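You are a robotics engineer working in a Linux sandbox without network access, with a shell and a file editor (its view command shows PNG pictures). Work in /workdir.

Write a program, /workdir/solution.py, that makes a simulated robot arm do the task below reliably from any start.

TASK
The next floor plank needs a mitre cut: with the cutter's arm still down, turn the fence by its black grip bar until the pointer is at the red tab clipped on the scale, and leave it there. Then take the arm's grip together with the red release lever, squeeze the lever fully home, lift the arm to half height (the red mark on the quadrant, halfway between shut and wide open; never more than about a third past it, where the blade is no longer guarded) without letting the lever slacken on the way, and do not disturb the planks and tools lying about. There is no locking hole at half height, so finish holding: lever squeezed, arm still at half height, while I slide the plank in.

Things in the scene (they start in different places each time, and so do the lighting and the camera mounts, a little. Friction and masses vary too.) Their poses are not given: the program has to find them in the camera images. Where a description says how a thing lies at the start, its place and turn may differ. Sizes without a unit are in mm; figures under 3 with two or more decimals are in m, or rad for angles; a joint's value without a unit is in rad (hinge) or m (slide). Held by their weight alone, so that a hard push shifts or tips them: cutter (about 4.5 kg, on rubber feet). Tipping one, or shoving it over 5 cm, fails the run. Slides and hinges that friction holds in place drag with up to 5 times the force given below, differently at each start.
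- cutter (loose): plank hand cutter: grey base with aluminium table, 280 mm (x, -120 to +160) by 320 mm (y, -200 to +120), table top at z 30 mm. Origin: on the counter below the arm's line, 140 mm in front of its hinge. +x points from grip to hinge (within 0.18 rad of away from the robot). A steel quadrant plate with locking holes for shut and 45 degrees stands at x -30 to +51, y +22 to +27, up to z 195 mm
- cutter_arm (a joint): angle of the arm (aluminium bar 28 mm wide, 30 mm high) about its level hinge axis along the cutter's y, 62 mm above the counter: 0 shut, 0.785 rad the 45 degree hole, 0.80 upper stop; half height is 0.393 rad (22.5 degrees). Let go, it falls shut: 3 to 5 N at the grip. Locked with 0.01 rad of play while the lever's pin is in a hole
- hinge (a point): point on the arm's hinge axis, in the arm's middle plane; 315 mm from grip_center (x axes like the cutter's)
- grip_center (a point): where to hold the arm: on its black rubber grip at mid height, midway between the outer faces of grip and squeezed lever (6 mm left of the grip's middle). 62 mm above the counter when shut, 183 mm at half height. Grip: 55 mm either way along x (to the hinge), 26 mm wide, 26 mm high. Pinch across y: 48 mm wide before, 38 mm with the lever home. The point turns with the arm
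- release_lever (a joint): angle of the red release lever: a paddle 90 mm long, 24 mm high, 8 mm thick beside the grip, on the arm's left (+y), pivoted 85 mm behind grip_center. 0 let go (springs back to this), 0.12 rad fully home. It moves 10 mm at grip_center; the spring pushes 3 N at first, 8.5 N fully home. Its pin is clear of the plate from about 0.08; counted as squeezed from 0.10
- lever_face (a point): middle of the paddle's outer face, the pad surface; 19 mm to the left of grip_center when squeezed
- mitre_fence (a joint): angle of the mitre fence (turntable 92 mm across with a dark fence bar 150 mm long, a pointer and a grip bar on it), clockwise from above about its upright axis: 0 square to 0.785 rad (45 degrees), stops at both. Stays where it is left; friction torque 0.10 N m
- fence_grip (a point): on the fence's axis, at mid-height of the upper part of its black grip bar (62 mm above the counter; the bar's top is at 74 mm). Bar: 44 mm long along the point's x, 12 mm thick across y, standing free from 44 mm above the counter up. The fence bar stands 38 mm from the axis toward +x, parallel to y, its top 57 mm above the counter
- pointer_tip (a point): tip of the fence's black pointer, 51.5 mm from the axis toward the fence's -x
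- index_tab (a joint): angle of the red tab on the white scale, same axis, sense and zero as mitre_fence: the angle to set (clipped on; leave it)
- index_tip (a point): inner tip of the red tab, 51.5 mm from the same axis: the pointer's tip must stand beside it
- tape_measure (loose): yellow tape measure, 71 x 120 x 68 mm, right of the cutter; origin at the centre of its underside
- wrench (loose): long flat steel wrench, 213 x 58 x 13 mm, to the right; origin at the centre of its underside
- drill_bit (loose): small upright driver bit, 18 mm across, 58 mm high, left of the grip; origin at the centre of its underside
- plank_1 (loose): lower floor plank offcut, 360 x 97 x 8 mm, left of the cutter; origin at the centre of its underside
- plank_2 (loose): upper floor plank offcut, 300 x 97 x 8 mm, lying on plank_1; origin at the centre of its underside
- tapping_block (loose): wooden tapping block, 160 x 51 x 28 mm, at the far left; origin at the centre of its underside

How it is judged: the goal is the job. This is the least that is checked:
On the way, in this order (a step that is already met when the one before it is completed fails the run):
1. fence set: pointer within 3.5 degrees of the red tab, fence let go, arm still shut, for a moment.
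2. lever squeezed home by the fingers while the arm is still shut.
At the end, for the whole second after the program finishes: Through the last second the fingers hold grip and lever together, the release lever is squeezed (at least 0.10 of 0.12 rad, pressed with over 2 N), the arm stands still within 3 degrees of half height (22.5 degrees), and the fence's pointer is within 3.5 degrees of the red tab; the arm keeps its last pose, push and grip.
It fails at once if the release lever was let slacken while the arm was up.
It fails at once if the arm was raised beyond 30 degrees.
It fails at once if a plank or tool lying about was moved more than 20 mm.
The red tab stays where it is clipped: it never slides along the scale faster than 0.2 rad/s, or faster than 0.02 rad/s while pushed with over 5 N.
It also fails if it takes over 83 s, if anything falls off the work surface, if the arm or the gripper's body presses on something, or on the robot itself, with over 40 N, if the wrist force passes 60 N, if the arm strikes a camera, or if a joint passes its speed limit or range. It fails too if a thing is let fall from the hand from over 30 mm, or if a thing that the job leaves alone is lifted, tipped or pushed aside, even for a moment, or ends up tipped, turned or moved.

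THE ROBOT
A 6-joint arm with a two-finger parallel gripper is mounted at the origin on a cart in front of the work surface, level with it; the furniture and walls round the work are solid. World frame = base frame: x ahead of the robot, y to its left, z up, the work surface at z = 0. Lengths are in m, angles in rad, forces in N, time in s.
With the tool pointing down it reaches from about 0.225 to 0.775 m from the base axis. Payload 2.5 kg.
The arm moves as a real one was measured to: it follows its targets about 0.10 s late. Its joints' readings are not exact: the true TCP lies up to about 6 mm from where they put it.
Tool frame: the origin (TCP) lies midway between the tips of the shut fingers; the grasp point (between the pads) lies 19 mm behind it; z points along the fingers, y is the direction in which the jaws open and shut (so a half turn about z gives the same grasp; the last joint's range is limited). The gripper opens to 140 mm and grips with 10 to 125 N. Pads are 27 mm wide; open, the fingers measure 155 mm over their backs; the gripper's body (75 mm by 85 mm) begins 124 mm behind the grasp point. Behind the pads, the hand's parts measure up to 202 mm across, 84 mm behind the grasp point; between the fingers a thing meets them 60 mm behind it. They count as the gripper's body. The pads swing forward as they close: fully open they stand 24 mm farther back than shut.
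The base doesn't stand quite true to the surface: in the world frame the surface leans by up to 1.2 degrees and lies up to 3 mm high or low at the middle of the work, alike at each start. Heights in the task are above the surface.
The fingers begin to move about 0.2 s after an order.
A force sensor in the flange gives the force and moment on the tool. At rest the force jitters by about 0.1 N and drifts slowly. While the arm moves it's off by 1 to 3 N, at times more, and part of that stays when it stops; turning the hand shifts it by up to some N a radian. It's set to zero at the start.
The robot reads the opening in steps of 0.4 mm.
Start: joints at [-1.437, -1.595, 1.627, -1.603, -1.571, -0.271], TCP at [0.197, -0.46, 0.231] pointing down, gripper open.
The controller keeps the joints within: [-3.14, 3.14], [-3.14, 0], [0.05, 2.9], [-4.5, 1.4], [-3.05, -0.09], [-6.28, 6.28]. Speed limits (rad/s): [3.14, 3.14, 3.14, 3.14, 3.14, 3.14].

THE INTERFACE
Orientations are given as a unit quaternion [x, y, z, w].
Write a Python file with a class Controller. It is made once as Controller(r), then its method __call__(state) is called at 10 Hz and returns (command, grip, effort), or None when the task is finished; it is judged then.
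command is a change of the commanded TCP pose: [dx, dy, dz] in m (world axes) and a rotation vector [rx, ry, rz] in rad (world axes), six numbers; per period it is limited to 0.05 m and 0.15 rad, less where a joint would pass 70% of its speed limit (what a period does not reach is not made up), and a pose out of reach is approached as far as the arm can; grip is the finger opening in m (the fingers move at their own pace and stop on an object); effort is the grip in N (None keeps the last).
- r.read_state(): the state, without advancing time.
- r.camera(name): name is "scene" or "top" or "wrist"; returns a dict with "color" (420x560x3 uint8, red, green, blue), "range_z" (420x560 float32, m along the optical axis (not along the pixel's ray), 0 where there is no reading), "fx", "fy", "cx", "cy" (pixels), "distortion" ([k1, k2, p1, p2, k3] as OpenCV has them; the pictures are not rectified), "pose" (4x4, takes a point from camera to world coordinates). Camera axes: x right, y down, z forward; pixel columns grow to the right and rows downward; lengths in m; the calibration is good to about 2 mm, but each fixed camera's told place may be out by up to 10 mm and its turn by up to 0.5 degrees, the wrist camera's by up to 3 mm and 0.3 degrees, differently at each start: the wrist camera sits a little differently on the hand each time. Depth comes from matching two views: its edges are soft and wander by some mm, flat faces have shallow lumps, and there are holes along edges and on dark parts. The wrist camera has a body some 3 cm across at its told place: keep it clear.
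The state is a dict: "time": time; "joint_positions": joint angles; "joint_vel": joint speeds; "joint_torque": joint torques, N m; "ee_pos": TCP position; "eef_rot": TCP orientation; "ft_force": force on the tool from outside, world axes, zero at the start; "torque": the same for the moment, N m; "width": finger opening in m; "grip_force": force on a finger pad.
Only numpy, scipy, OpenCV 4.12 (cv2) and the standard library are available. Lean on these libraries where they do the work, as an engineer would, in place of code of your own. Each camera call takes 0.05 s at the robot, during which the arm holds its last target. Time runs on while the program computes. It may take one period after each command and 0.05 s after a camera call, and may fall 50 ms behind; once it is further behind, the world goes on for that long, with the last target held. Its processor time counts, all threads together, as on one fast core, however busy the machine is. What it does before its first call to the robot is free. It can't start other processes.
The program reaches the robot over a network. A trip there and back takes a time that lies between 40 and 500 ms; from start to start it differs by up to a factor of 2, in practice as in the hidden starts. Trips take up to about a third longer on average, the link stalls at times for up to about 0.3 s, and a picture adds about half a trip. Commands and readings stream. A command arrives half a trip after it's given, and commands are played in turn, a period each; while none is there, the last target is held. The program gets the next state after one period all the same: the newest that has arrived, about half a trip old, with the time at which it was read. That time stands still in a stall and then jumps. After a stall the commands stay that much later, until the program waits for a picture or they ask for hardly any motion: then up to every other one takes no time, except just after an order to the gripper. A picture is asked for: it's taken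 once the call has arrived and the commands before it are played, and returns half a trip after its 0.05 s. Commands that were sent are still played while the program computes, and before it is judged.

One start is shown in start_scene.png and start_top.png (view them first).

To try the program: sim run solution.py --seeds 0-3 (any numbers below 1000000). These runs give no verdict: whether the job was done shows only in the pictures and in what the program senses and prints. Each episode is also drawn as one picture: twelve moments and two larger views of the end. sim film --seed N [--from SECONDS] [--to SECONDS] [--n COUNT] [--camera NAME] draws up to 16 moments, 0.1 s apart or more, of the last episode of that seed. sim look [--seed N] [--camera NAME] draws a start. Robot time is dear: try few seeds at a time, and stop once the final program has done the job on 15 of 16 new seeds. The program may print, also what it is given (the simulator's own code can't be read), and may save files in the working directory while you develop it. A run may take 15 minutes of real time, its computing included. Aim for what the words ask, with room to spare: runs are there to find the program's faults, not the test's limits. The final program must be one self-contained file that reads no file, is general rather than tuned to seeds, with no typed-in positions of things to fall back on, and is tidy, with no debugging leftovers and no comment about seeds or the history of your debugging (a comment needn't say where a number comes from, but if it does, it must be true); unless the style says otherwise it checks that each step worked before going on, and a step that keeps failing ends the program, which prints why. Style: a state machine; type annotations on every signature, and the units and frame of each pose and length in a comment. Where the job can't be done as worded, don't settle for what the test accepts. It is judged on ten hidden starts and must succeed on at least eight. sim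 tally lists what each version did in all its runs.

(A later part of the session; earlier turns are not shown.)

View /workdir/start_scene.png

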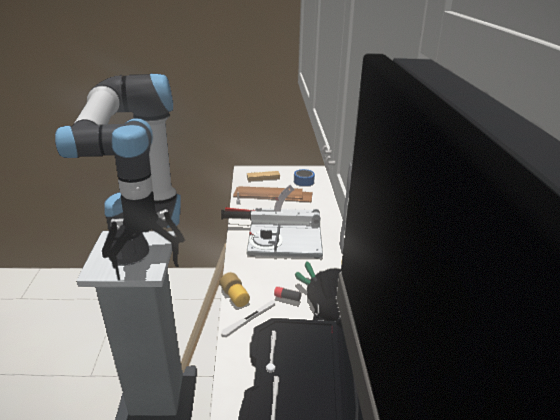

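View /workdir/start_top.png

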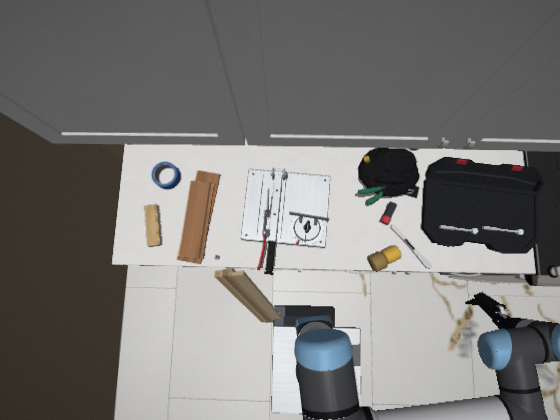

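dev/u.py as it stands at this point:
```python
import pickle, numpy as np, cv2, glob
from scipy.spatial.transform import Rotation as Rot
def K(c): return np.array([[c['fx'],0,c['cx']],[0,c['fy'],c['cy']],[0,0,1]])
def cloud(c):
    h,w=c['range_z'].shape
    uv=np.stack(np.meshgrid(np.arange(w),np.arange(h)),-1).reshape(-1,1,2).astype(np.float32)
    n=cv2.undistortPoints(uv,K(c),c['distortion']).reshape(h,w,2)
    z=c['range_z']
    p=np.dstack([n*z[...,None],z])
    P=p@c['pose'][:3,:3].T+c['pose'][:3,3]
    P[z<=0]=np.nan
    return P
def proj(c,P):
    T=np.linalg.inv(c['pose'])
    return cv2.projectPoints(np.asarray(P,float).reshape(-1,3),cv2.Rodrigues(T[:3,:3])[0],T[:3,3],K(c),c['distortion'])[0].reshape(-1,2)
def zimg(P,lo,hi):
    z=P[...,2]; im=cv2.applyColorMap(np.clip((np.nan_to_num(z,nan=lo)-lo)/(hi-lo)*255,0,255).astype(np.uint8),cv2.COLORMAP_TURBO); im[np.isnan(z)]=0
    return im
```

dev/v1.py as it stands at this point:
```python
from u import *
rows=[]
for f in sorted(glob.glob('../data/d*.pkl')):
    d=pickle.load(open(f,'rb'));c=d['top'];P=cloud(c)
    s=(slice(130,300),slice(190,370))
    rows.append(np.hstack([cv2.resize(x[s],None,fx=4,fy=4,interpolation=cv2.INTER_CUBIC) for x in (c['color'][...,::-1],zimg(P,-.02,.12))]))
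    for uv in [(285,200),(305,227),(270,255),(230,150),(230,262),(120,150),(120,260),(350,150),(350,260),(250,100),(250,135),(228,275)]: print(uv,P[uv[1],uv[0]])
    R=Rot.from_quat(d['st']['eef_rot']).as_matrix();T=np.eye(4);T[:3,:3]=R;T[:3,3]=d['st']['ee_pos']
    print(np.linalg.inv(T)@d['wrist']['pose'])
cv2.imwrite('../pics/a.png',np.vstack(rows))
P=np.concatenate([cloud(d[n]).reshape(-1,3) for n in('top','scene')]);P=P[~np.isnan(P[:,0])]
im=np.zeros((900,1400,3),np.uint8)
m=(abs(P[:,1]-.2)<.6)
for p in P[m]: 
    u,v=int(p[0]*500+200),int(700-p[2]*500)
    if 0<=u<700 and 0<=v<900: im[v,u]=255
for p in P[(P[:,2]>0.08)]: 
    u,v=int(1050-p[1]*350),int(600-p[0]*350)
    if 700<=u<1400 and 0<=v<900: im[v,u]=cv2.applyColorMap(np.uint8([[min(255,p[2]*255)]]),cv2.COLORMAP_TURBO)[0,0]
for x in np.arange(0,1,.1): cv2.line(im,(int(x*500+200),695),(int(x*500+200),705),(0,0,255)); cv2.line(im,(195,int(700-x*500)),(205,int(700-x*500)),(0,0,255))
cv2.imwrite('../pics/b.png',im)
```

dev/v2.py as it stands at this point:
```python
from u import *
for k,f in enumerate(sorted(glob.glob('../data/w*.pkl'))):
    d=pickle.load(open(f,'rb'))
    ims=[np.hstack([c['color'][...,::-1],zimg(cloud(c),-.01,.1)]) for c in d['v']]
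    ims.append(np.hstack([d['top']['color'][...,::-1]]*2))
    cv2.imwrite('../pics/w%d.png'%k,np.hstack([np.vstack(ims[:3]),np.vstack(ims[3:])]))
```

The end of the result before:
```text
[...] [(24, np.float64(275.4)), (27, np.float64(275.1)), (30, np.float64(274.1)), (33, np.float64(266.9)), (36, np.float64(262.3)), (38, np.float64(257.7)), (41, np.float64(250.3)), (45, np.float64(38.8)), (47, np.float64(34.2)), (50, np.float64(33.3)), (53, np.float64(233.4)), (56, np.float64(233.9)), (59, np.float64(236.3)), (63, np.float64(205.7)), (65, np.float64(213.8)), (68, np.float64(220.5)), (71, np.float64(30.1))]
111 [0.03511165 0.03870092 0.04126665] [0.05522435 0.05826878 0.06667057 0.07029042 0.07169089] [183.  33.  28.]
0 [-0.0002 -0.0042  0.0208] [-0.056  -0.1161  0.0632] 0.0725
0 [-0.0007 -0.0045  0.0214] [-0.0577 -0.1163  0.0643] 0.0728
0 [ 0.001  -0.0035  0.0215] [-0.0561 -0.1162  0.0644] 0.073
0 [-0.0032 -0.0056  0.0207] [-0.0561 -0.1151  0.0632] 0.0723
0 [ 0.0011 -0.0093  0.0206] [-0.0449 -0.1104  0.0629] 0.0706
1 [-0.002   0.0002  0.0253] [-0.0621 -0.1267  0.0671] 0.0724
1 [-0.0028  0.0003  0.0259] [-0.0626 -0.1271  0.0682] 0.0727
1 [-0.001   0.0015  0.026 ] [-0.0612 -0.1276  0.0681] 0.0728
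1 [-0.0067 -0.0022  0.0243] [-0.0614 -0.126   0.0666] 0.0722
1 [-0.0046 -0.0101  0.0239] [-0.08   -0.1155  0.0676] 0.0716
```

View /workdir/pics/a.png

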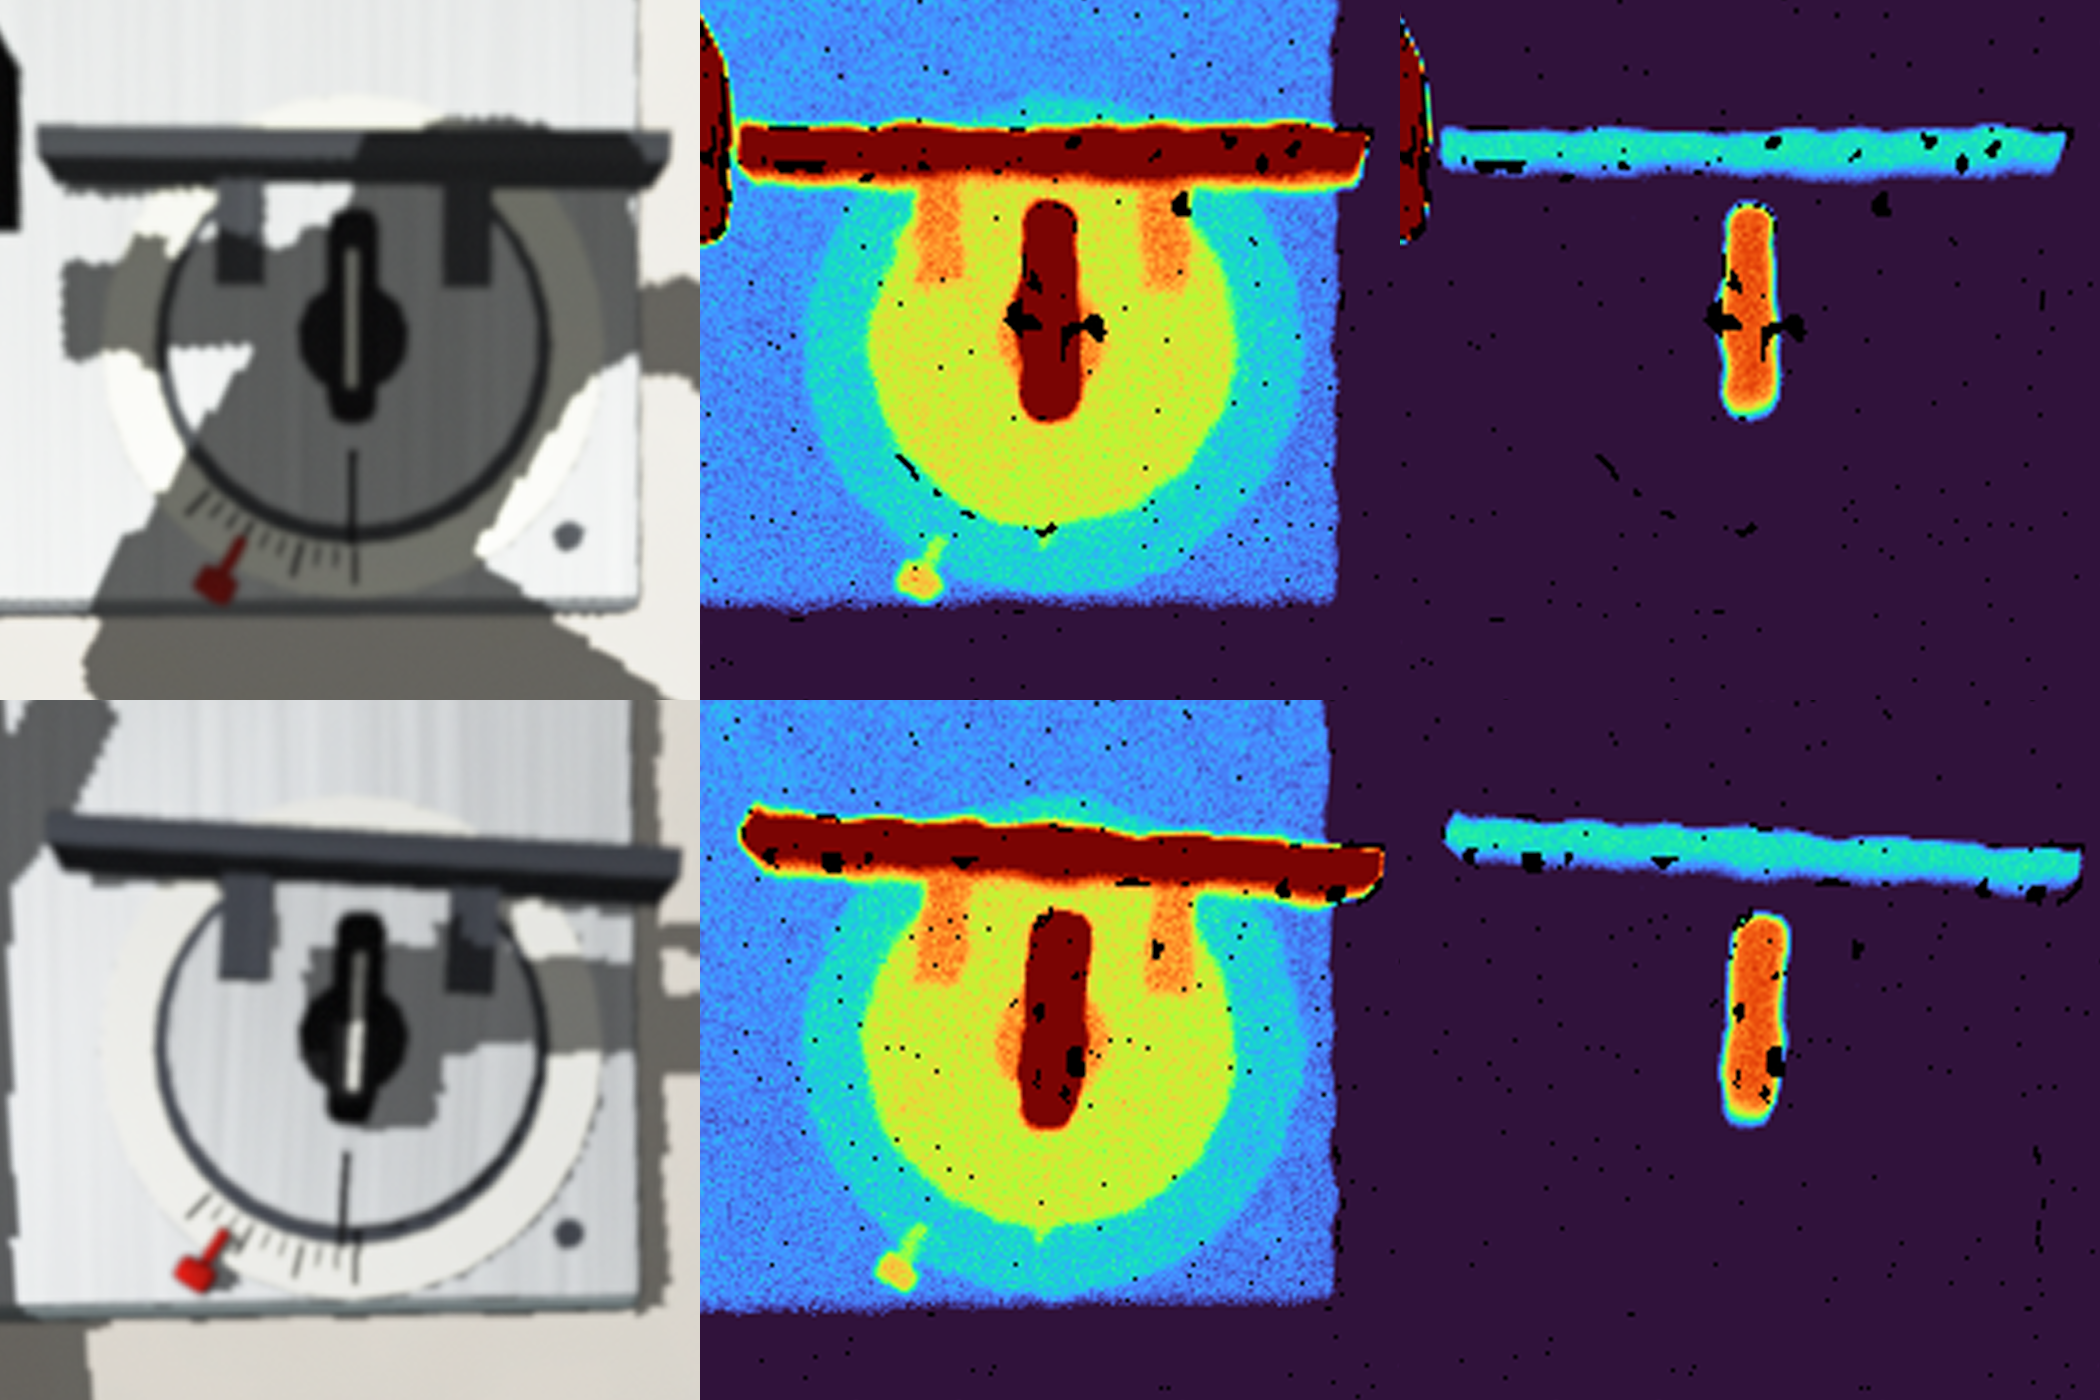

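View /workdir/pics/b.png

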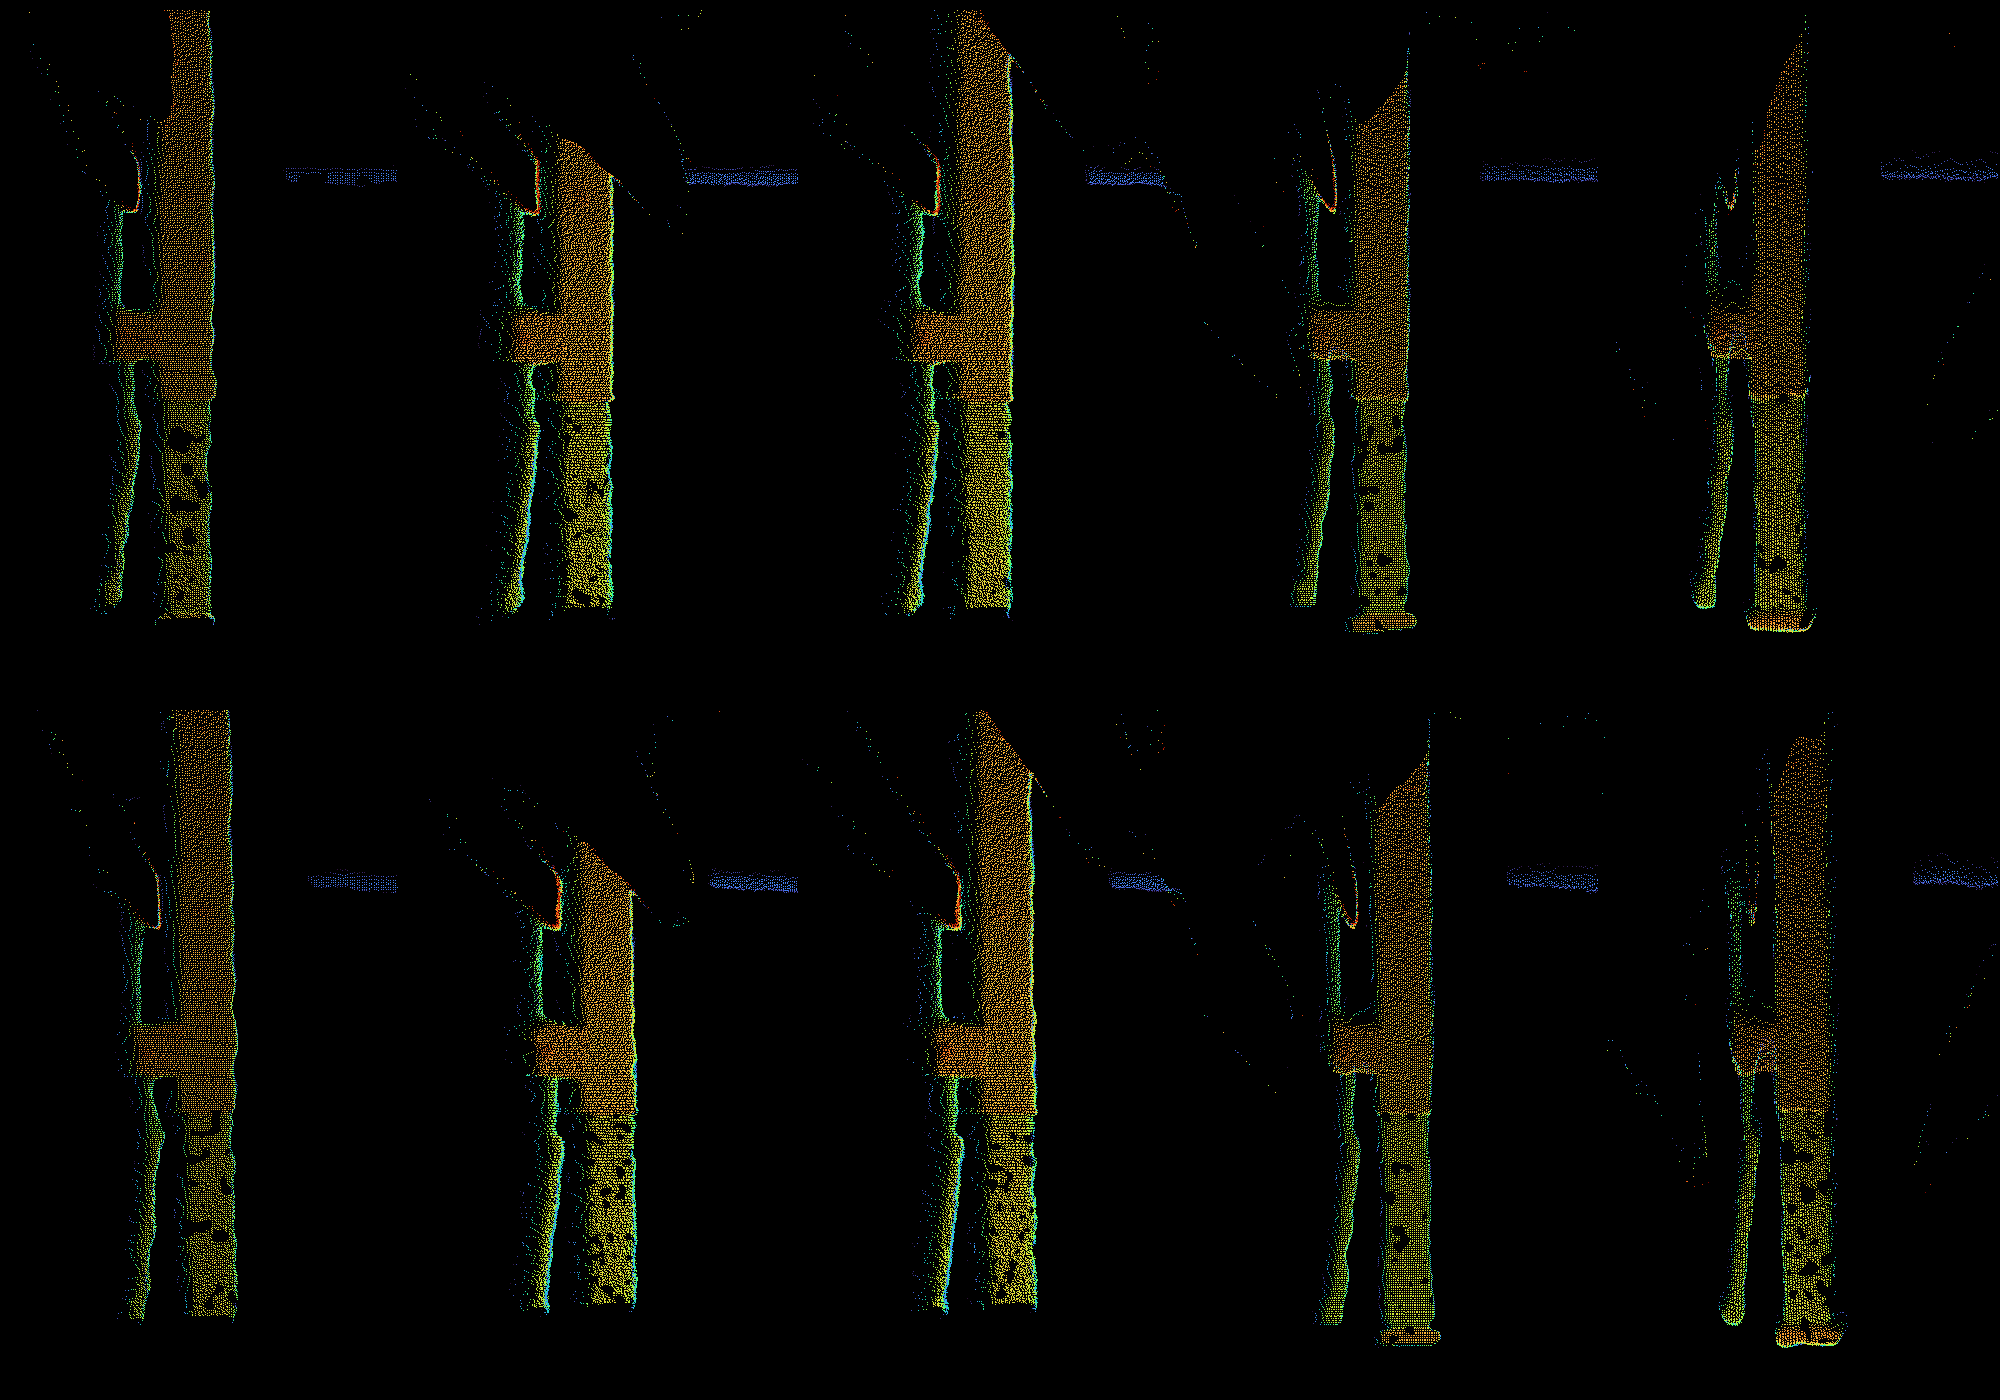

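```bash
cd /workdir; cat > solution.py <<'E'
"""Set a plank cutter's mitre fence, then squeeze its release lever and hold its arm at half height.

Lengths are in m, angles in rad, forces in N and times in s.  Frames:
  world   the robot's base: x ahead, y left, z up.
  cutter  origin on the counter under the arm's line, x from grip to hinge, y left, z up.
  tool    origin at the TCP, z along the fingers, y across the jaws, x toward the wrist camera.
A dial angle runs clockwise, seen from above, from the cutter's -x.
"""
from __future__ import annotations

from dataclasses import dataclass
from enum import Enum, auto
from typing import Any, Callable, Generator

import cv2
import numpy as np
from scipy.ndimage import gaussian_filter1d, grey_closing
from scipy.optimize import least_squares
from scipy.spatial.transform import Rotation

Array = np.ndarray
Command = tuple[Array, float, float]  # TCP change (m, rad, world axes), opening (m), effort (N)
Motion = Generator[Command, None, None]

# The cutter (m, cutter frame).
TABLE_X = (-0.120, 0.160)
TABLE_Y = (-0.200, 0.120)
TABLE_Z = 0.030
HINGE = np.array([0.140, 0.0, 0.062])
GRIP_CENTER = np.array([-0.175, 0.006, 0.062])  # with the arm shut
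GRIP_END_X = -0.230
ARM_HALF_WIDTH = 0.014
ARM_TOP_Z = 0.076  # mean of bar and rubber grip, with the arm shut
SQUEEZED_WIDTH = 0.038  # over grip and lever, lever home
KNOB_TOP_Z = 0.074  # the knob is the fence's black grip bar
KNOB_WIDTH = 0.012
DIAL_Z = 0.040  # turntable top, pointer and tab
RIM_RADIUS = 0.046  # the turntable's dark rim
HALF_HEIGHT = 0.393  # rad, arm angle to finish at

# The hand.
PERIOD = 0.1  # s
PAD_DEPTH = 0.019  # m, from the TCP back to the grasp point along tool z
FULL_OPENING = 0.140  # m
KNOB_OPENING = 0.045  # m
GRIP_OPENING = 0.076  # m
TOUCH_EFFORT = 15.0  # N, while the hand is centred on what it holds
HOLD_EFFORT = 70.0  # N
TRAVEL_Z = 0.22  # m, TCP height in the cutter frame that clears all that lies about
VIEW_Z = 0.125  # m, TCP height in the cutter frame for wrist pictures
KNOB_TCP_Z = 0.052  # m, TCP height in the cutter frame when holding the knob
SIDE_VIEW_TURN = 1.1  # rad between the two dial views that calibrate the wrist camera
GRIP_LEAN = 0.26  # rad toward the robot, so that the lift keeps the wrist off the wall cabinets

# Checks.
FENCE_AIM = np.radians(0.7)  # turn on until the pointer is this near the tab
FENCE_ACCEPT = np.radians(1.8)  # with the fence let go
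ARM_ACCEPT = np.radians(1.0)
WIDTH_SLACK = 0.0013  # m over SQUEEZED_WIDTH; the lever counts as squeezed up to 1.7 mm over
FREE_FORCE = 15.0  # N, force change that stops a move through free air
WORK_FORCE = 35.0  # N, force change that stops a move with something in the hand
STIFFNESS = 25e3  # N/m, assumed for hand against cutter when giving way to a force
MAX_TRIES = 3
DEADLINE = 79.0  # s


class StepFailed(Exception):
    """A step did not have the result it should have."""


@dataclass(frozen=True)
class Pose:
    """A frame given in its parent frame: position in m, and rotation."""

    pos: Array
    rot: Rotation

    def __matmul__(self, child: Pose) -> Pose:
        return Pose(self.outward(child.pos), self.rot * child.rot)

    def outward(self, points: Array) -> Array:
        """Points (m) from this frame to the parent frame."""
        return points @ self.rot.as_matrix().T + self.pos

    def inward(self, points: Array) -> Array:
        """Points (m) from the parent frame to this frame."""
        return (points - self.pos) @ self.rot.as_matrix()


def about(axis: str, angle: float) -> Rotation:
    return Rotation.from_euler(axis, angle)


def hand_pose(tcp: Array, turn: float = 0.0, lean: float = 0.0) -> Pose:
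    """Tool pose in the cutter frame (tcp in m): fingers down, jaws across y, camera toward -x,
    then leant `lean` rad toward the camera and turned `turn` rad clockwise."""
    return Pose(np.asarray(tcp, float), about("z", -turn) * about("y", np.pi - lean))


def arm_swing(angle: float) -> Pose:
    """Displacement, in the cutter frame, of all that turns with the arm raised `angle` rad."""
    rot = about("y", angle)
    return Pose(HINGE - rot.apply(HINGE), rot)


def within(values: Array, low: float, high: float) -> Array:
    return (values > low) & (values < high)


# --------------------------------------------------------------------------- perception


class View:
    """One picture with its point cloud; `shift` (m, world) corrects the camera's told place."""

    def __init__(self, picture: dict[str, Any], shift: Array | float = 0.0) -> None:
        self.color = picture["color"].astype(np.float32)
        self.matrix = np.array([[picture["fx"], 0.0, picture["cx"]],
                                [0.0, picture["fy"], picture["cy"]], [0.0, 0.0, 1.0]])
        self.distortion = np.asarray(picture["distortion"], float)
        told = np.asarray(picture["pose"])
        self.camera = Pose(told[:3, 3] + shift, Rotation.from_matrix(told[:3, :3]))  # m, world
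        rows, cols = np.nonzero(picture["range_z"] > 0)
        if len(rows) < 1000:
            raise StepFailed("the camera gives no depth")
        pixels = np.column_stack([cols, rows]).astype(np.float32)[:, None]
        rays = cv2.undistortPoints(pixels, self.matrix, self.distortion)[:, 0]
        depth = picture["range_z"][rows, cols, None]
        self.points = self.camera.outward(np.hstack([rays * depth, depth]))  # m, world

    def colors_at(self, points: Array) -> Array:
        """The colours seen at a two-dimensional grid of points (m, world)."""
        pixels = cv2.projectPoints(self.camera.inward(points.reshape(-1, 3)), np.zeros(3),
                                   np.zeros(3), self.matrix, self.distortion)[0]
        grid = pixels.reshape(*points.shape[:2], 2).astype(np.float32)
        return cv2.remap(self.color, grid, None, cv2.INTER_LINEAR)


@dataclass(frozen=True)
class Dial:
    """One reading of the mitre dial."""

    axis: Array  # m, world: where the fence's axis meets the turntable's top
    pointer: float  # rad, dial angle
    tab: float  # rad, dial angle

    @property
    def error(self) -> float:
        """The clockwise turn (rad) that the fence still needs."""
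        return self.tab - self.pointer


def fit_plane(points: Array, bands: tuple[float, ...]) -> Array:
    """(a, b, c) of z = a x + b y + c through points (m), trimmed to each band (m) in turn."""
    if len(points) < 500:
        raise StepFailed("too little of a flat surface is in view")
    design = np.column_stack([points[:, :2], np.ones(len(points))])
    plane = np.array([0.0, 0.0, np.median(points[:, 2])])
    for band in bands:
        near = np.abs(design @ plane - points[:, 2]) < band
        plane = np.linalg.lstsq(design[near], points[near, 2], rcond=None)[0]
    return plane


def find_cutter(view: View) -> Pose:
    """Rough cutter frame (m, world): its table and arm matched to the top camera's height map."""
    cell, corner, shape = 0.005, np.array([0.15, -0.80]), (170, 320)  # the map (m, world)
    cells = np.floor((view.points[:, :2] - corner) / cell).astype(int)
    keep = np.all((cells >= 0) & (cells < shape), axis=1) & within(view.points[:, 2], -0.03, 0.13)
    points, index = view.points[keep], np.ravel_multi_index(cells[keep].T, shape)
    counter = fit_plane(points[points[:, 2] < np.percentile(points[:, 2], 60)],
                        (0.015, 0.008, 0.005))
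    above = points[:, 2] - points[:, :2] @ counter[:2] - counter[2]  # m over the counter
    size = shape[0] * shape[1]
    heights = np.bincount(index, above, size) / np.maximum(np.bincount(index, minlength=size), 1)
    heights = cv2.medianBlur(heights.reshape(shape).astype(np.float32), 3).clip(0.0, 0.08)

    reach, margin = 58, 0.02  # template half size (cells); bare counter round the table (m)
    grid = np.mgrid[-reach:reach + 1, -reach:reach + 1] * cell
    matches = []
    for yaw in np.arange(-0.6, 0.8, 0.025):
        x = np.cos(yaw) * grid[0] + np.sin(yaw) * grid[1]
        y = np.cos(yaw) * grid[1] - np.sin(yaw) * grid[0]
        model = np.where(within(x, *TABLE_X) & within(y, *TABLE_Y), TABLE_Z, 0.0)
        model[within(x, GRIP_END_X, HINGE[0]) & (np.abs(y) < ARM_HALF_WIDTH)] = ARM_TOP_Z
        mask = (within(x, GRIP_END_X, TABLE_X[1] + margin)
                & within(y, TABLE_Y[0] - margin, TABLE_Y[1] + margin))
        costs = cv2.matchTemplate(heights, model.astype(np.float32), cv2.TM_SQDIFF,
                                  mask=mask.astype(np.float32))
        cost, _, (col, row), _ = cv2.minMaxLoc(costs)
        matches.append((cost / mask.sum(), yaw, row, col))
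    cost, yaw, row, col = min(matches)
    if cost > 0.016 ** 2:
        raise StepFailed("nothing in the top picture has the cutter's shape")
    origin = corner + (np.array([row, col]) + reach + 0.5) * cell
    return Pose(np.append(origin, origin @ counter[:2] + counter[2]), about("z", yaw))


def level_on_table(view: View, cutter: Pose) -> Pose:
    """The cutter frame (m, world) with its height and tilt taken from the table top in view."""
    local = cutter.inward(view.points)
    on_table = (within(local[:, 0], *TABLE_X) & within(local[:, 1], *TABLE_Y)
                & (np.abs(local[:, 2] - TABLE_Z) < 0.02))
    a, b, c = fit_plane(local[on_table], (0.006, 0.003, 0.0015))
    return cutter @ Pose(np.array([0.0, 0.0, c - TABLE_Z]), Rotation.from_rotvec([b, -a, 0.0]))


def align_with_arm(view: View, cutter: Pose) -> Pose:
    """The cutter frame (m, world) laid along the shut arm and against the table's front edge."""
    local = cutter.inward(view.points)
    top = local[(np.abs(local[:, 2] - ARM_TOP_Z) < 0.004) & within(local[:, 1], -0.05, 0.05)]
    edges = []  # m, cutter frame: x and the y of the arm's right edge, which nothing adjoins
    widths = []  # m, of the bar or the grip
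    for x in np.arange(GRIP_END_X + 0.015, 0.05, 0.01):
        across = np.sort(top[np.abs(top[:, 0] - x) < 0.005, 1])
        if len(across) < 60:
            continue
        across = across[across < np.median(across) + 0.025]
        first = np.split(across, np.flatnonzero(np.diff(across) > 0.003) + 1)
        right, left = np.percentile(max(first, key=len), [2, 98])
        if 0.020 < left - right < 0.031:
            edges.append((x, (left + right) / 2))
            widths.append(left - right)
    if len(edges) < 10:
        raise StepFailed("the cutter's arm is not seen lying shut")
    xs, ys = np.array(edges).T
    slope, offset = least_squares(lambda line: line[0] * xs + line[1] - ys, [0.0, np.median(ys)],
                                  loss="soft_l1", f_scale=0.0005).x
    cutter = cutter @ Pose(np.array([0.0, offset, 0.0]), about("z", np.arctan(slope)))

    local = cutter.inward(view.points)
    table = local[(np.abs(local[:, 2] - TABLE_Z) < 0.003) & within(local[:, 0], -0.16, -0.08)]
    strips = [table[np.abs(table[:, 1] - y) < 0.005, 0] for y in np.arange(-0.18, 0.11, 0.01)]
    fronts = [np.percentile(strip, 2) for strip in strips if len(strip) > 60]  # m, cutter x
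    if len(fronts) < 6:
        raise StepFailed("the front edge of the cutter's table is not in view")
    return cutter @ Pose(np.array([np.median(fronts) - TABLE_X[0], 0.0, 0.0]), Rotation.identity())


def find_knob(view: View, cutter: Pose) -> Array:
    """Rough middle (m, world) of the knob: the tallest thing on the table right of the arm."""
    local = cutter.inward(view.points)
    tall = local[within(local[:, 0], *TABLE_X) & within(local[:, 1], TABLE_Y[0], -0.06)
                 & (np.abs(local[:, 2] - KNOB_TOP_Z) < 0.007)]
    if len(tall) < 80:
        raise StepFailed("the fence's grip bar is not in view")
    tall = tall[np.linalg.norm(tall - np.median(tall, axis=0), axis=1) < 0.03]
    return cutter.outward(tall.mean(axis=0))


def dial_points(center: Array, angles: Array, radii: Array) -> Array:
    """Points (m, cutter frame) on the dial round center (m, cutter xy), by dial angle and radius."""
    x = center[0] - np.outer(np.cos(angles), radii)
    y = center[1] + np.outer(np.sin(angles), radii)
    return np.dstack([x, y, np.full_like(x, DIAL_Z)])


def dark_lines(colors: Array, axis: int, span: int) -> Array:
    """Contrast of the dark lines under `span` samples wide along `axis`; shadows' edges give none."""
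    shade = np.log(colors.mean(axis=2) + 5.0)
    return grey_closing(shade, size=(span, 1) if axis == 0 else (1, span)) - shade


def fit_rim(view: View, cutter: Pose, center: Array) -> Array:
    """Centre (m, cutter xy) of the turntable's dark rim, from a guess within a few mm of it."""
    angles = np.radians(np.arange(-100.0, 140.0, 2.0))
    radii = RIM_RADIUS + np.arange(-0.012, 0.012, 0.0002)  # m
    for leeway in (0.006, 0.0025):  # m
        grid = dial_points(center, angles, radii)
        lines = gaussian_filter1d(dark_lines(view.colors_at(cutter.outward(grid)), 1, 35), 4, axis=1)
        lines[:, np.abs(radii - RIM_RADIUS) > leeway] = 0.0
        clear = np.flatnonzero(lines.max(axis=1) > 0.3)
        if len(clear) < 40:
            raise StepFailed("the turntable's rim is not in view")
        rim = grid[clear, lines[clear].argmax(axis=1), :2]
        fit = least_squares(lambda c: np.linalg.norm(rim - c, axis=1) - RIM_RADIUS, center,
                            loss="cauchy", f_scale=0.0005)
        center = fit.x
    if np.median(np.abs(fit.fun)) > 0.001:
        raise StepFailed("what was taken for the turntable's rim is no circle")
    return center


def read_dial(view: View, cutter: Pose, near: Array) -> Dial:
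    """Read the dial whose axis passes close to `near` (m, world)."""
    cutter = level_on_table(view, cutter)
    center = fit_rim(view, cutter, cutter.inward(near)[:2])
    angles = np.radians(np.arange(-16.0, 61.0, 0.1))

    inner = view.colors_at(cutter.outward(dial_points(center, angles, np.linspace(0.030, 0.042, 20))))
    contrast = gaussian_filter1d(np.median(dark_lines(inner, 0, 90), axis=1), 6)
    if contrast.max() < 0.25:
        raise StepFailed("the fence's pointer is not in view")

    outer = view.colors_at(cutter.outward(dial_points(center, angles, np.linspace(0.053, 0.070, 30))))
    red = outer[..., 0] > 1.8 * outer[..., 1:].max(axis=2) + 5.0
    if red.sum() < 200:
        raise StepFailed("the red tab is not in view")
    return Dial(cutter.outward(np.append(center, DIAL_Z)), float(angles[contrast.argmax()]),
                float(np.average(angles, weights=red.sum(axis=1))))


def read_arm_angle(view: View, cutter: Pose) -> float:
    """The raised arm's angle (rad), from the points seen on top of its grip and bar."""
    local = level_on_table(view, cutter).inward(view.points) - HINGE  # m, from the hinge
    radius = np.hypot(local[:, 0], local[:, 2])
    on_arm = (np.abs(local[:, 1]) < 0.007) & within(radius, 0.20, 0.36)
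    angles = (np.arctan2(local[on_arm, 2], -local[on_arm, 0])
              - np.arcsin((ARM_TOP_Z - HINGE[2]) / radius[on_arm]))
    angles = angles[np.abs(angles - HALF_HEIGHT) < 0.12]
    if len(angles) < 200:
        raise StepFailed("the cutter's arm is not seen near half height")
    return float(np.median(angles))


# --------------------------------------------------------------------------- motion


class Hand:
    """Keeps the commanded pose and grip, and turns moves into one command a period."""

    def __init__(self, state: dict[str, Any]) -> None:
        self.state = state
        self.target = self.pose  # m, world: the commanded TCP pose
        self.opening = FULL_OPENING  # m
        self.effort = TOUCH_EFFORT  # N
        self.force_zero = np.zeros(3)  # N, world

    @property
    def pose(self) -> Pose:
        """The measured TCP pose (m, world)."""
        return Pose(np.array(self.state["ee_pos"]), Rotation.from_quat(self.state["eef_rot"]))

    @property
    def force(self) -> Array:
        """Force on the tool (N, world) since the last tare."""
        return self.state["ft_force"] - self.force_zero

    def tare(self) -> None:
        self.force_zero = np.array(self.state["ft_force"])

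    def command(self, pose: Pose) -> Command:
        """The command that takes the target to pose (m, world)."""
        change = np.append(pose.pos - self.target.pos, (pose.rot * self.target.rot.inv()).as_rotvec())
        self.target = pose
        return change, self.opening, self.effort

    def pause(self, seconds: float) -> Motion:
        for _ in range(round(seconds / PERIOD)):
            yield self.command(self.target)

    def wait_for(self, done: Callable[[], bool], seconds: float, complaint: str) -> Motion:
        for _ in range(round(seconds / PERIOD)):
            if done():
                return
            yield self.command(self.target)
        raise StepFailed(complaint)

    def settle(self) -> Motion:
        """Wait until the readings show the hand at rest at its target."""
        def arrived() -> bool:
            return (np.linalg.norm(self.pose.pos - self.target.pos) < 0.0015
                    and (self.pose.rot * self.target.rot.inv()).magnitude() < 0.005
                    and np.abs(self.state["joint_vel"]).max() < 0.02)
        yield from self.wait_for(arrived, 3.0, "the hand did not reach its target")

    def follow(self, path: Callable[[float], Pose], seconds: float, limit: float) -> Motion:
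        """Run smoothly along path(0..1) (m, world); fail if the force passes limit (N)."""
        count = max(int(np.ceil(seconds / PERIOD)), 4)
        for share in (1.0 - np.cos(np.pi * np.arange(1, count + 1) / count)) / 2:
            if np.linalg.norm(self.force) > limit:
                raise StepFailed(f"the hand met a force of {np.linalg.norm(self.force):.0f} N")
            yield self.command(path(share))

    def move(self, goal: Pose, speed: float = 0.15, limit: float = FREE_FORCE) -> Motion:
        """Go straight to goal (m, world) at a mean speed (m/s), turning at up to 0.7 rad/s."""
        start = self.target
        line, turn = goal.pos - start.pos, (goal.rot * start.rot.inv()).as_rotvec()
        yield from self.follow(
            lambda s: Pose(start.pos + s * line, Rotation.from_rotvec(s * turn) * start.rot),
            max(np.linalg.norm(line) / speed, np.linalg.norm(turn) / 0.7, 0.7), limit)

    def open_to(self, opening: float) -> Motion:
        """Set the fingers `opening` (m) apart."""
        self.opening = opening
        yield from self.wait_for(lambda: abs(self.state["width"] - opening) < 0.003, 4.0,
                                 "the fingers did not reach their opening")

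    def give_way(self, force: float, seconds: float) -> Motion:
        """Shift across the jaws until the push in that direction is under `force` (N)."""
        across = self.target.rot.apply([0.0, 1.0, 0.0])
        for _ in range(round(seconds / PERIOD)):
            push = self.force @ across
            if abs(push) < force:
                break
            # Aiming from the measured pose, which is as old as the force, is stable at any delay.
            shift = (self.pose.pos - self.target.pos) @ across + push / STIFFNESS
            yield self.command(Pose(self.target.pos + 0.5 * shift * across, self.target.rot))

    def pinch(self, width: float) -> Motion:
        """Close lightly on a thing `width` (m) wide, centre on it, then grip it firmly."""
        self.opening, self.effort = 0.0, TOUCH_EFFORT
        yield from self.wait_for(lambda: self.state["width"] < width + 0.006, 4.0,
                                 "the fingers stopped short of what they were to hold")
        yield from self.pause(0.4)
        yield from self.give_way(2.0, 2.0)
        self.effort = HOLD_EFFORT
        yield from self.wait_for(lambda: self.state["grip_force"] > 0.7 * HOLD_EFFORT, 3.0,
                                 "the grip did not tighten")
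        yield from self.pause(0.3)
        yield from self.give_way(3.0, 1.5)
        if abs(self.state["width"] - width) > 0.004:
            raise StepFailed(f"the fingers hold {self.state['width'] * 1e3:.1f} mm, "
                             f"not {width * 1e3:.0f} mm")


# --------------------------------------------------------------------------- state machine


class State(Enum):
    FIND_CUTTER = auto()
    SURVEY_DIAL = auto()
    GRASP_KNOB = auto()
    TURN_FENCE = auto()
    RELEASE_KNOB = auto()
    CHECK_FENCE = auto()
    SURVEY_ARM = auto()
    SQUEEZE_LEVER = auto()
    BACK_OFF = auto()
    LIFT_ARM = auto()
    CHECK_HOLD = auto()
    DONE = auto()
    FAILED = auto()


Step = Generator[Command, None, State]

# Where to go on after a state has failed.  No way leads from a raised arm to opening the fingers.
RECOVERY = {
    State.FIND_CUTTER: State.FIND_CUTTER,
    State.SURVEY_DIAL: State.SURVEY_DIAL,
    State.GRASP_KNOB: State.RELEASE_KNOB,
    State.TURN_FENCE: State.RELEASE_KNOB,
    State.RELEASE_KNOB: State.RELEASE_KNOB,
    State.CHECK_FENCE: State.SURVEY_DIAL,
    State.SURVEY_ARM: State.SURVEY_ARM,
    State.SQUEEZE_LEVER: State.BACK_OFF,
    State.BACK_OFF: State.BACK_OFF,
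    State.LIFT_ARM: State.LIFT_ARM,
    State.CHECK_HOLD: State.CHECK_HOLD,
}


class Controller:
    """Each state is a method that yields commands and returns the next state."""

    hand: Hand
    cutter: Pose  # m, world
    dial: Dial
    shut_grasp: Pose  # m, cutter frame: the TCP that holds grip and lever with the arm shut

    def __init__(self, r: Any) -> None:
        self.robot = r
        self.camera_shift = np.zeros(3)  # m, tool frame: correction of the wrist camera's place
        self.arm_angle = 0.0  # rad, commanded
        self.arm_goal = HALF_HEIGHT  # rad, commanded
        self.machine: Motion | None = None

    def __call__(self, state: dict[str, Any]) -> Command | None:
        if self.machine is None:
            self.hand, self.machine = Hand(state), self.run()
        self.hand.state = state
        if state["time"] > DEADLINE:
            print("Giving up: out of time.")
            return None
        return next(self.machine, None)

    def run(self) -> Motion:
        steps: dict[State, Callable[[], Step]] = {
            State.FIND_CUTTER: self.find_cutter,
            State.SURVEY_DIAL: self.survey_dial,
            State.GRASP_KNOB: self.grasp_knob,
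            State.TURN_FENCE: self.turn_fence,
            State.RELEASE_KNOB: self.release_knob,
            State.CHECK_FENCE: self.check_fence,
            State.SURVEY_ARM: self.survey_arm,
            State.SQUEEZE_LEVER: self.squeeze_lever,
            State.BACK_OFF: self.back_off,
            State.LIFT_ARM: self.lift_arm,
            State.CHECK_HOLD: self.check_hold,
        }
        failures = dict.fromkeys(steps, 0)
        state = State.FIND_CUTTER
        while state not in (State.DONE, State.FAILED):
            try:
                state = yield from steps[state]()
            except StepFailed as failure:
                failures[state] += 1
                if failures[state] < MAX_TRIES:
                    print(f"{state.name} failed, trying again: {failure}.")
                    state = RECOVERY[state]
                    yield from self.hand.pause(0.5)
                else:
                    print(f"Giving up: {state.name} failed {MAX_TRIES} times: {failure}.")
                    state = State.FAILED

    def look(self) -> Generator[Command, None, View]:
        """A wrist picture, taken at rest."""
        yield from self.hand.pause(0.3)
        picture = self.robot.camera("wrist")
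        yield from self.hand.pause(PERIOD)
        return View(picture, self.hand.target.rot.apply(self.camera_shift))

    def over_dial(self, height: float, turn: float) -> Pose:
        """Tool pose (m, world) on the fence's axis at height (m, cutter z), turned `turn` rad."""
        x, y, _ = self.cutter.inward(self.dial.axis)
        return self.cutter @ hand_pose(np.array([x, y, height]), turn)

    def withdraw(self, opening: float) -> Motion:
        """Let go, to `opening` (m), and rise straight up to the viewing height."""
        yield from self.hand.open_to(opening)
        rise = VIEW_Z - self.cutter.inward(self.hand.target.pos)[2]
        yield from self.hand.move(
            Pose(self.hand.target.pos + self.cutter.rot.apply([0.0, 0.0, rise]), self.hand.target.rot),
            0.08, WORK_FORCE)

    def require_squeezed(self) -> None:
        state = self.hand.state
        if state["width"] > SQUEEZED_WIDTH + WIDTH_SLACK or state["grip_force"] < 0.5 * HOLD_EFFORT:
            raise StepFailed(f"the lever is not home ({state['width'] * 1e3:.1f} mm between the "
                             f"fingers, {state['grip_force']:.0f} N)")

    def find_cutter(self) -> Step:
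        """Find the cutter from above and bring the hand over its right front quarter."""
        self.cutter = find_cutter(View(self.robot.camera("top")))
        quarter = np.array([TABLE_X[0] / 2, TABLE_Y[0] / 2, TRAVEL_Z])  # m, cutter frame
        yield from self.hand.move(self.cutter @ hand_pose(quarter, -SIDE_VIEW_TURN), 0.22)
        return State.SURVEY_DIAL

    def survey_dial(self) -> Step:
        """Read the dial from two sides; where the two place its axis calibrates the camera."""
        self.camera_shift = np.zeros(3)
        self.hand.opening = FULL_OPENING
        x, y, _ = self.cutter.inward(self.hand.target.pos)
        yield from self.hand.move(self.cutter @ hand_pose(np.array([x, y, VIEW_Z]), -SIDE_VIEW_TURN))
        view = yield from self.look()
        self.cutter = level_on_table(view, self.cutter)
        self.dial = side = read_dial(view, self.cutter, find_knob(view, self.cutter))
        side_axes = self.hand.target.rot.as_matrix()[:2, :2]

        yield from self.hand.move(self.over_dial(VIEW_Z, side.pointer))
        view = yield from self.look()
        self.cutter = level_on_table(view, self.cutter)
        front = read_dial(view, self.cutter, find_knob(view, self.cutter))
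        front_axes = self.hand.target.rot.as_matrix()[:2, :2]
        shift = np.linalg.solve(front_axes - side_axes, (side.axis - front.axis)[:2])
        if np.linalg.norm(shift) > 0.010 or abs(side.error - front.error) > np.radians(4.0):
            raise StepFailed("the two views of the dial disagree")
        self.camera_shift = np.append(shift, 0.0)
        self.dial = Dial(front.axis + self.hand.target.rot.apply(self.camera_shift),
                         front.pointer, front.tab)
        return State.GRASP_KNOB

    def grasp_knob(self) -> Step:
        self.hand.opening = KNOB_OPENING
        yield from self.hand.move(self.over_dial(VIEW_Z, self.dial.pointer))
        yield from self.hand.open_to(KNOB_OPENING)
        self.hand.tare()
        yield from self.hand.move(self.over_dial(KNOB_TCP_Z, self.dial.pointer), 0.05)
        yield from self.hand.settle()
        if np.linalg.norm(self.hand.force) > 8.0:
            raise StepFailed("the fingers came down on something beside the grip bar")
        self.hand.tare()
        yield from self.hand.pinch(KNOB_WIDTH)
        return State.TURN_FENCE

    def turn_fence(self) -> Step:
        """Turn the knob by what the pointer lacks, and look again, until it is at the tab."""
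        for _ in range(MAX_TRIES + 1):
            start, turn = self.hand.target, self.dial.error
            yield from self.hand.follow(
                lambda s: Pose(start.pos, start.rot * about("z", s * turn)),
                0.5 + abs(turn) / 0.3, WORK_FORCE)
            view = yield from self.look()
            self.dial = read_dial(view, self.cutter, self.dial.axis)
            if abs(self.dial.error) < FENCE_AIM:
                return State.RELEASE_KNOB
        raise StepFailed("the fence does not follow the hand")

    def release_knob(self) -> Step:
        yield from self.withdraw(KNOB_OPENING)
        return State.CHECK_FENCE

    def check_fence(self) -> Step:
        view = yield from self.look()
        self.dial = read_dial(view, self.cutter, self.dial.axis)
        offset = np.degrees(self.dial.error)
        if abs(self.dial.error) > FENCE_ACCEPT:
            raise StepFailed(f"the pointer stands {offset:.1f} degrees from the tab")
        print(f"Fence set: pointer {offset:.1f} degrees from the tab.")
        return State.SURVEY_ARM

    def survey_arm(self) -> Step:
        """Fix the cutter frame from straight above the shut arm."""
        self.hand.opening = FULL_OPENING
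        above = np.array([GRIP_CENTER[0] + 0.03, 0.015, VIEW_Z + 0.02])  # m, cutter frame
        yield from self.hand.move(self.cutter @ hand_pose(above), 0.12)
        view = yield from self.look()
        self.cutter = align_with_arm(view, level_on_table(view, self.cutter))
        return State.SQUEEZE_LEVER

    def squeeze_lever(self) -> Step:
        at_grip = hand_pose(GRIP_CENTER, lean=GRIP_LEAN)
        grasp, ready = (self.cutter @ at_grip @ Pose(np.array([0.0, 0.0, depth]), Rotation.identity())
                        for depth in (PAD_DEPTH, PAD_DEPTH - 0.06))
        self.hand.opening = GRIP_OPENING
        yield from self.hand.move(ready, 0.08)
        yield from self.hand.open_to(GRIP_OPENING)
        self.hand.tare()
        yield from self.hand.move(grasp, 0.045)
        yield from self.hand.settle()
        if np.linalg.norm(self.hand.force) > 8.0:
            raise StepFailed("the fingers came down on the grip or the lever")
        self.hand.tare()
        yield from self.hand.pinch(SQUEEZED_WIDTH)
        self.require_squeezed()
        self.shut_grasp = Pose(self.cutter.inward(self.hand.target.pos), at_grip.rot)
        return State.LIFT_ARM

    def back_off(self) -> Step:
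        yield from self.withdraw(GRIP_OPENING)
        return State.SURVEY_ARM

    def lift_arm(self) -> Step:
        """Carry the hand round the hinge, turning with the arm."""
        start, swing = self.arm_angle, self.arm_goal - self.arm_angle

        def arc(share: float) -> Pose:
            self.require_squeezed()
            self.arm_angle = start + share * swing
            return self.cutter @ arm_swing(self.arm_angle) @ self.shut_grasp

        yield from self.hand.follow(arc, 0.5 + abs(swing) / 0.09, WORK_FORCE)
        yield from self.hand.settle()
        return State.CHECK_HOLD

    def check_hold(self) -> Step:
        view = yield from self.look()
        angle = read_arm_angle(view, self.cutter)
        self.require_squeezed()
        if abs(angle - HALF_HEIGHT) > ARM_ACCEPT:
            self.arm_goal = float(np.clip(self.arm_angle + HALF_HEIGHT - angle,
                                          HALF_HEIGHT - 0.06, HALF_HEIGHT + 0.06))
            raise StepFailed(f"the arm stands at {np.degrees(angle):.1f} degrees")
        print(f"Holding: lever squeezed, arm at {np.degrees(angle):.1f} degrees.")
        return State.DONE
E
sed -i 's/    State.CHECK_HOLD: State.CHECK_HOLD,/    State.CHECK_HOLD: State.LIFT_ARM,/' solution.py
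cat > dev/t1.py <<'E'
import sys;sys.path.insert(0,'..')
from u import *
import solution as S,time
np.set_printoptions(precision=4,suppress=True)
for f in sorted(glob.glob('../data/d*.pkl')+glob.glob('../data/w*.pkl')):
    d=pickle.load(open(f,'rb'));C=S.find_cutter(S.View(d['top']));print(C.pos,C.rot.as_rotvec())
    for c in d.get('v',[]):
        t=time.process_time();v=S.View(c);L=S.level_on_table(v,C)
        try:
            D=S.read_dial(v,L,S.find_knob(v,L));print('  dial',D.axis,np.degrees([D.pointer,D.tab]),time.process_time()-t)
        except S.StepFailed as e: print('  ',e)
        try:
            A=S.align_with_arm(v,L);print('     arm',A.pos,np.degrees(A.rot.as_rotvec()),A.inward(D.axis))
        except S.StepFailed as e: print('  ',e)
E
cd dev; python3 t1.py
```

```text
[0.6425 0.1525 0.0008] [ 0.   0.  -0.2]
[0.6075 0.2175 0.0055] [ 0.    0.   -0.05]
[0.5725 0.1875 0.005 ] [0.   0.   0.45]
  dial [0.5707 0.059  0.0362] [-1.8    28.9455] 0.6279810969999993
     arm [ 0.5673  0.1946 -0.0042] [-0.2182 -0.0633 26.5697] [-0.0576 -0.123   0.04  ]
  dial [0.5697 0.0578 0.0368] [-0.1    29.7309] 0.6218163859999999
     arm [ 0.5664  0.1948 -0.0037] [-0.2345 -0.0516 26.6876] [-0.0586 -0.1241  0.04  ]
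  dial [0.5697 0.0578 0.0368] [-0.2    29.6763] 0.663753163
     arm [ 0.5662  0.1947 -0.0036] [-0.1739 -0.1206 26.6526] [-0.0582 -0.124   0.04  ]
  dial [0.5691 0.061  0.0363] [-2.4    29.2573] 0.5141083110000002
     arm [ 0.5667  0.197  -0.0044] [-0.2984  0.0108 26.4521] [-0.0585 -0.123   0.04  ]
   the fence's grip bar is not in view
     arm [ 0.5671  0.1978 -0.0045] [-0.3806 -0.2687 26.1544] [-0.0584 -0.124   0.0401]
[ 0.5975  0.1375 -0.0012] [ 0.    0.   -0.05]
  dial [0.5253 0.0148 0.034 ] [ 2.1    34.7802] 0.5093477449999995
     arm [ 0.5887  0.1355 -0.006 ] [ 0.0432  0.0853 -2.5198] [-0.058  -0.1233  0.04  ]
  dial [0.5246 0.0147 0.0347] [ 2.6    34.7697] 0.6894194319999993
     arm [ 0.5876  0.1356 -0.0053] [ 0.0599  0.1039 -2.3559] [-0.0581 -0.1233  0.04  ]
  dial [0.5246 0.0147 0.0346] [ 2.6    34.7674] 0.6348761859999996
     arm [ 0.5875  0.1354 -0.0052] [ 0.1     0.0305 -2.4574] [-0.0576 -0.1233  0.04  ]
  dial [0.5249 0.0172 0.0337] [ 0.7    34.3986] 0.5746298949999993
     arm [ 0.589   0.1366 -0.0069] [-0.0986  0.3502 -2.7   ] [-0.0586 -0.1223  0.04  ]
   the fence's grip bar is not in view
     arm [ 0.5894  0.1373 -0.0072] [-0.4283  0.1863 -2.4824] [-0.0593 -0.1231  0.0398]
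```

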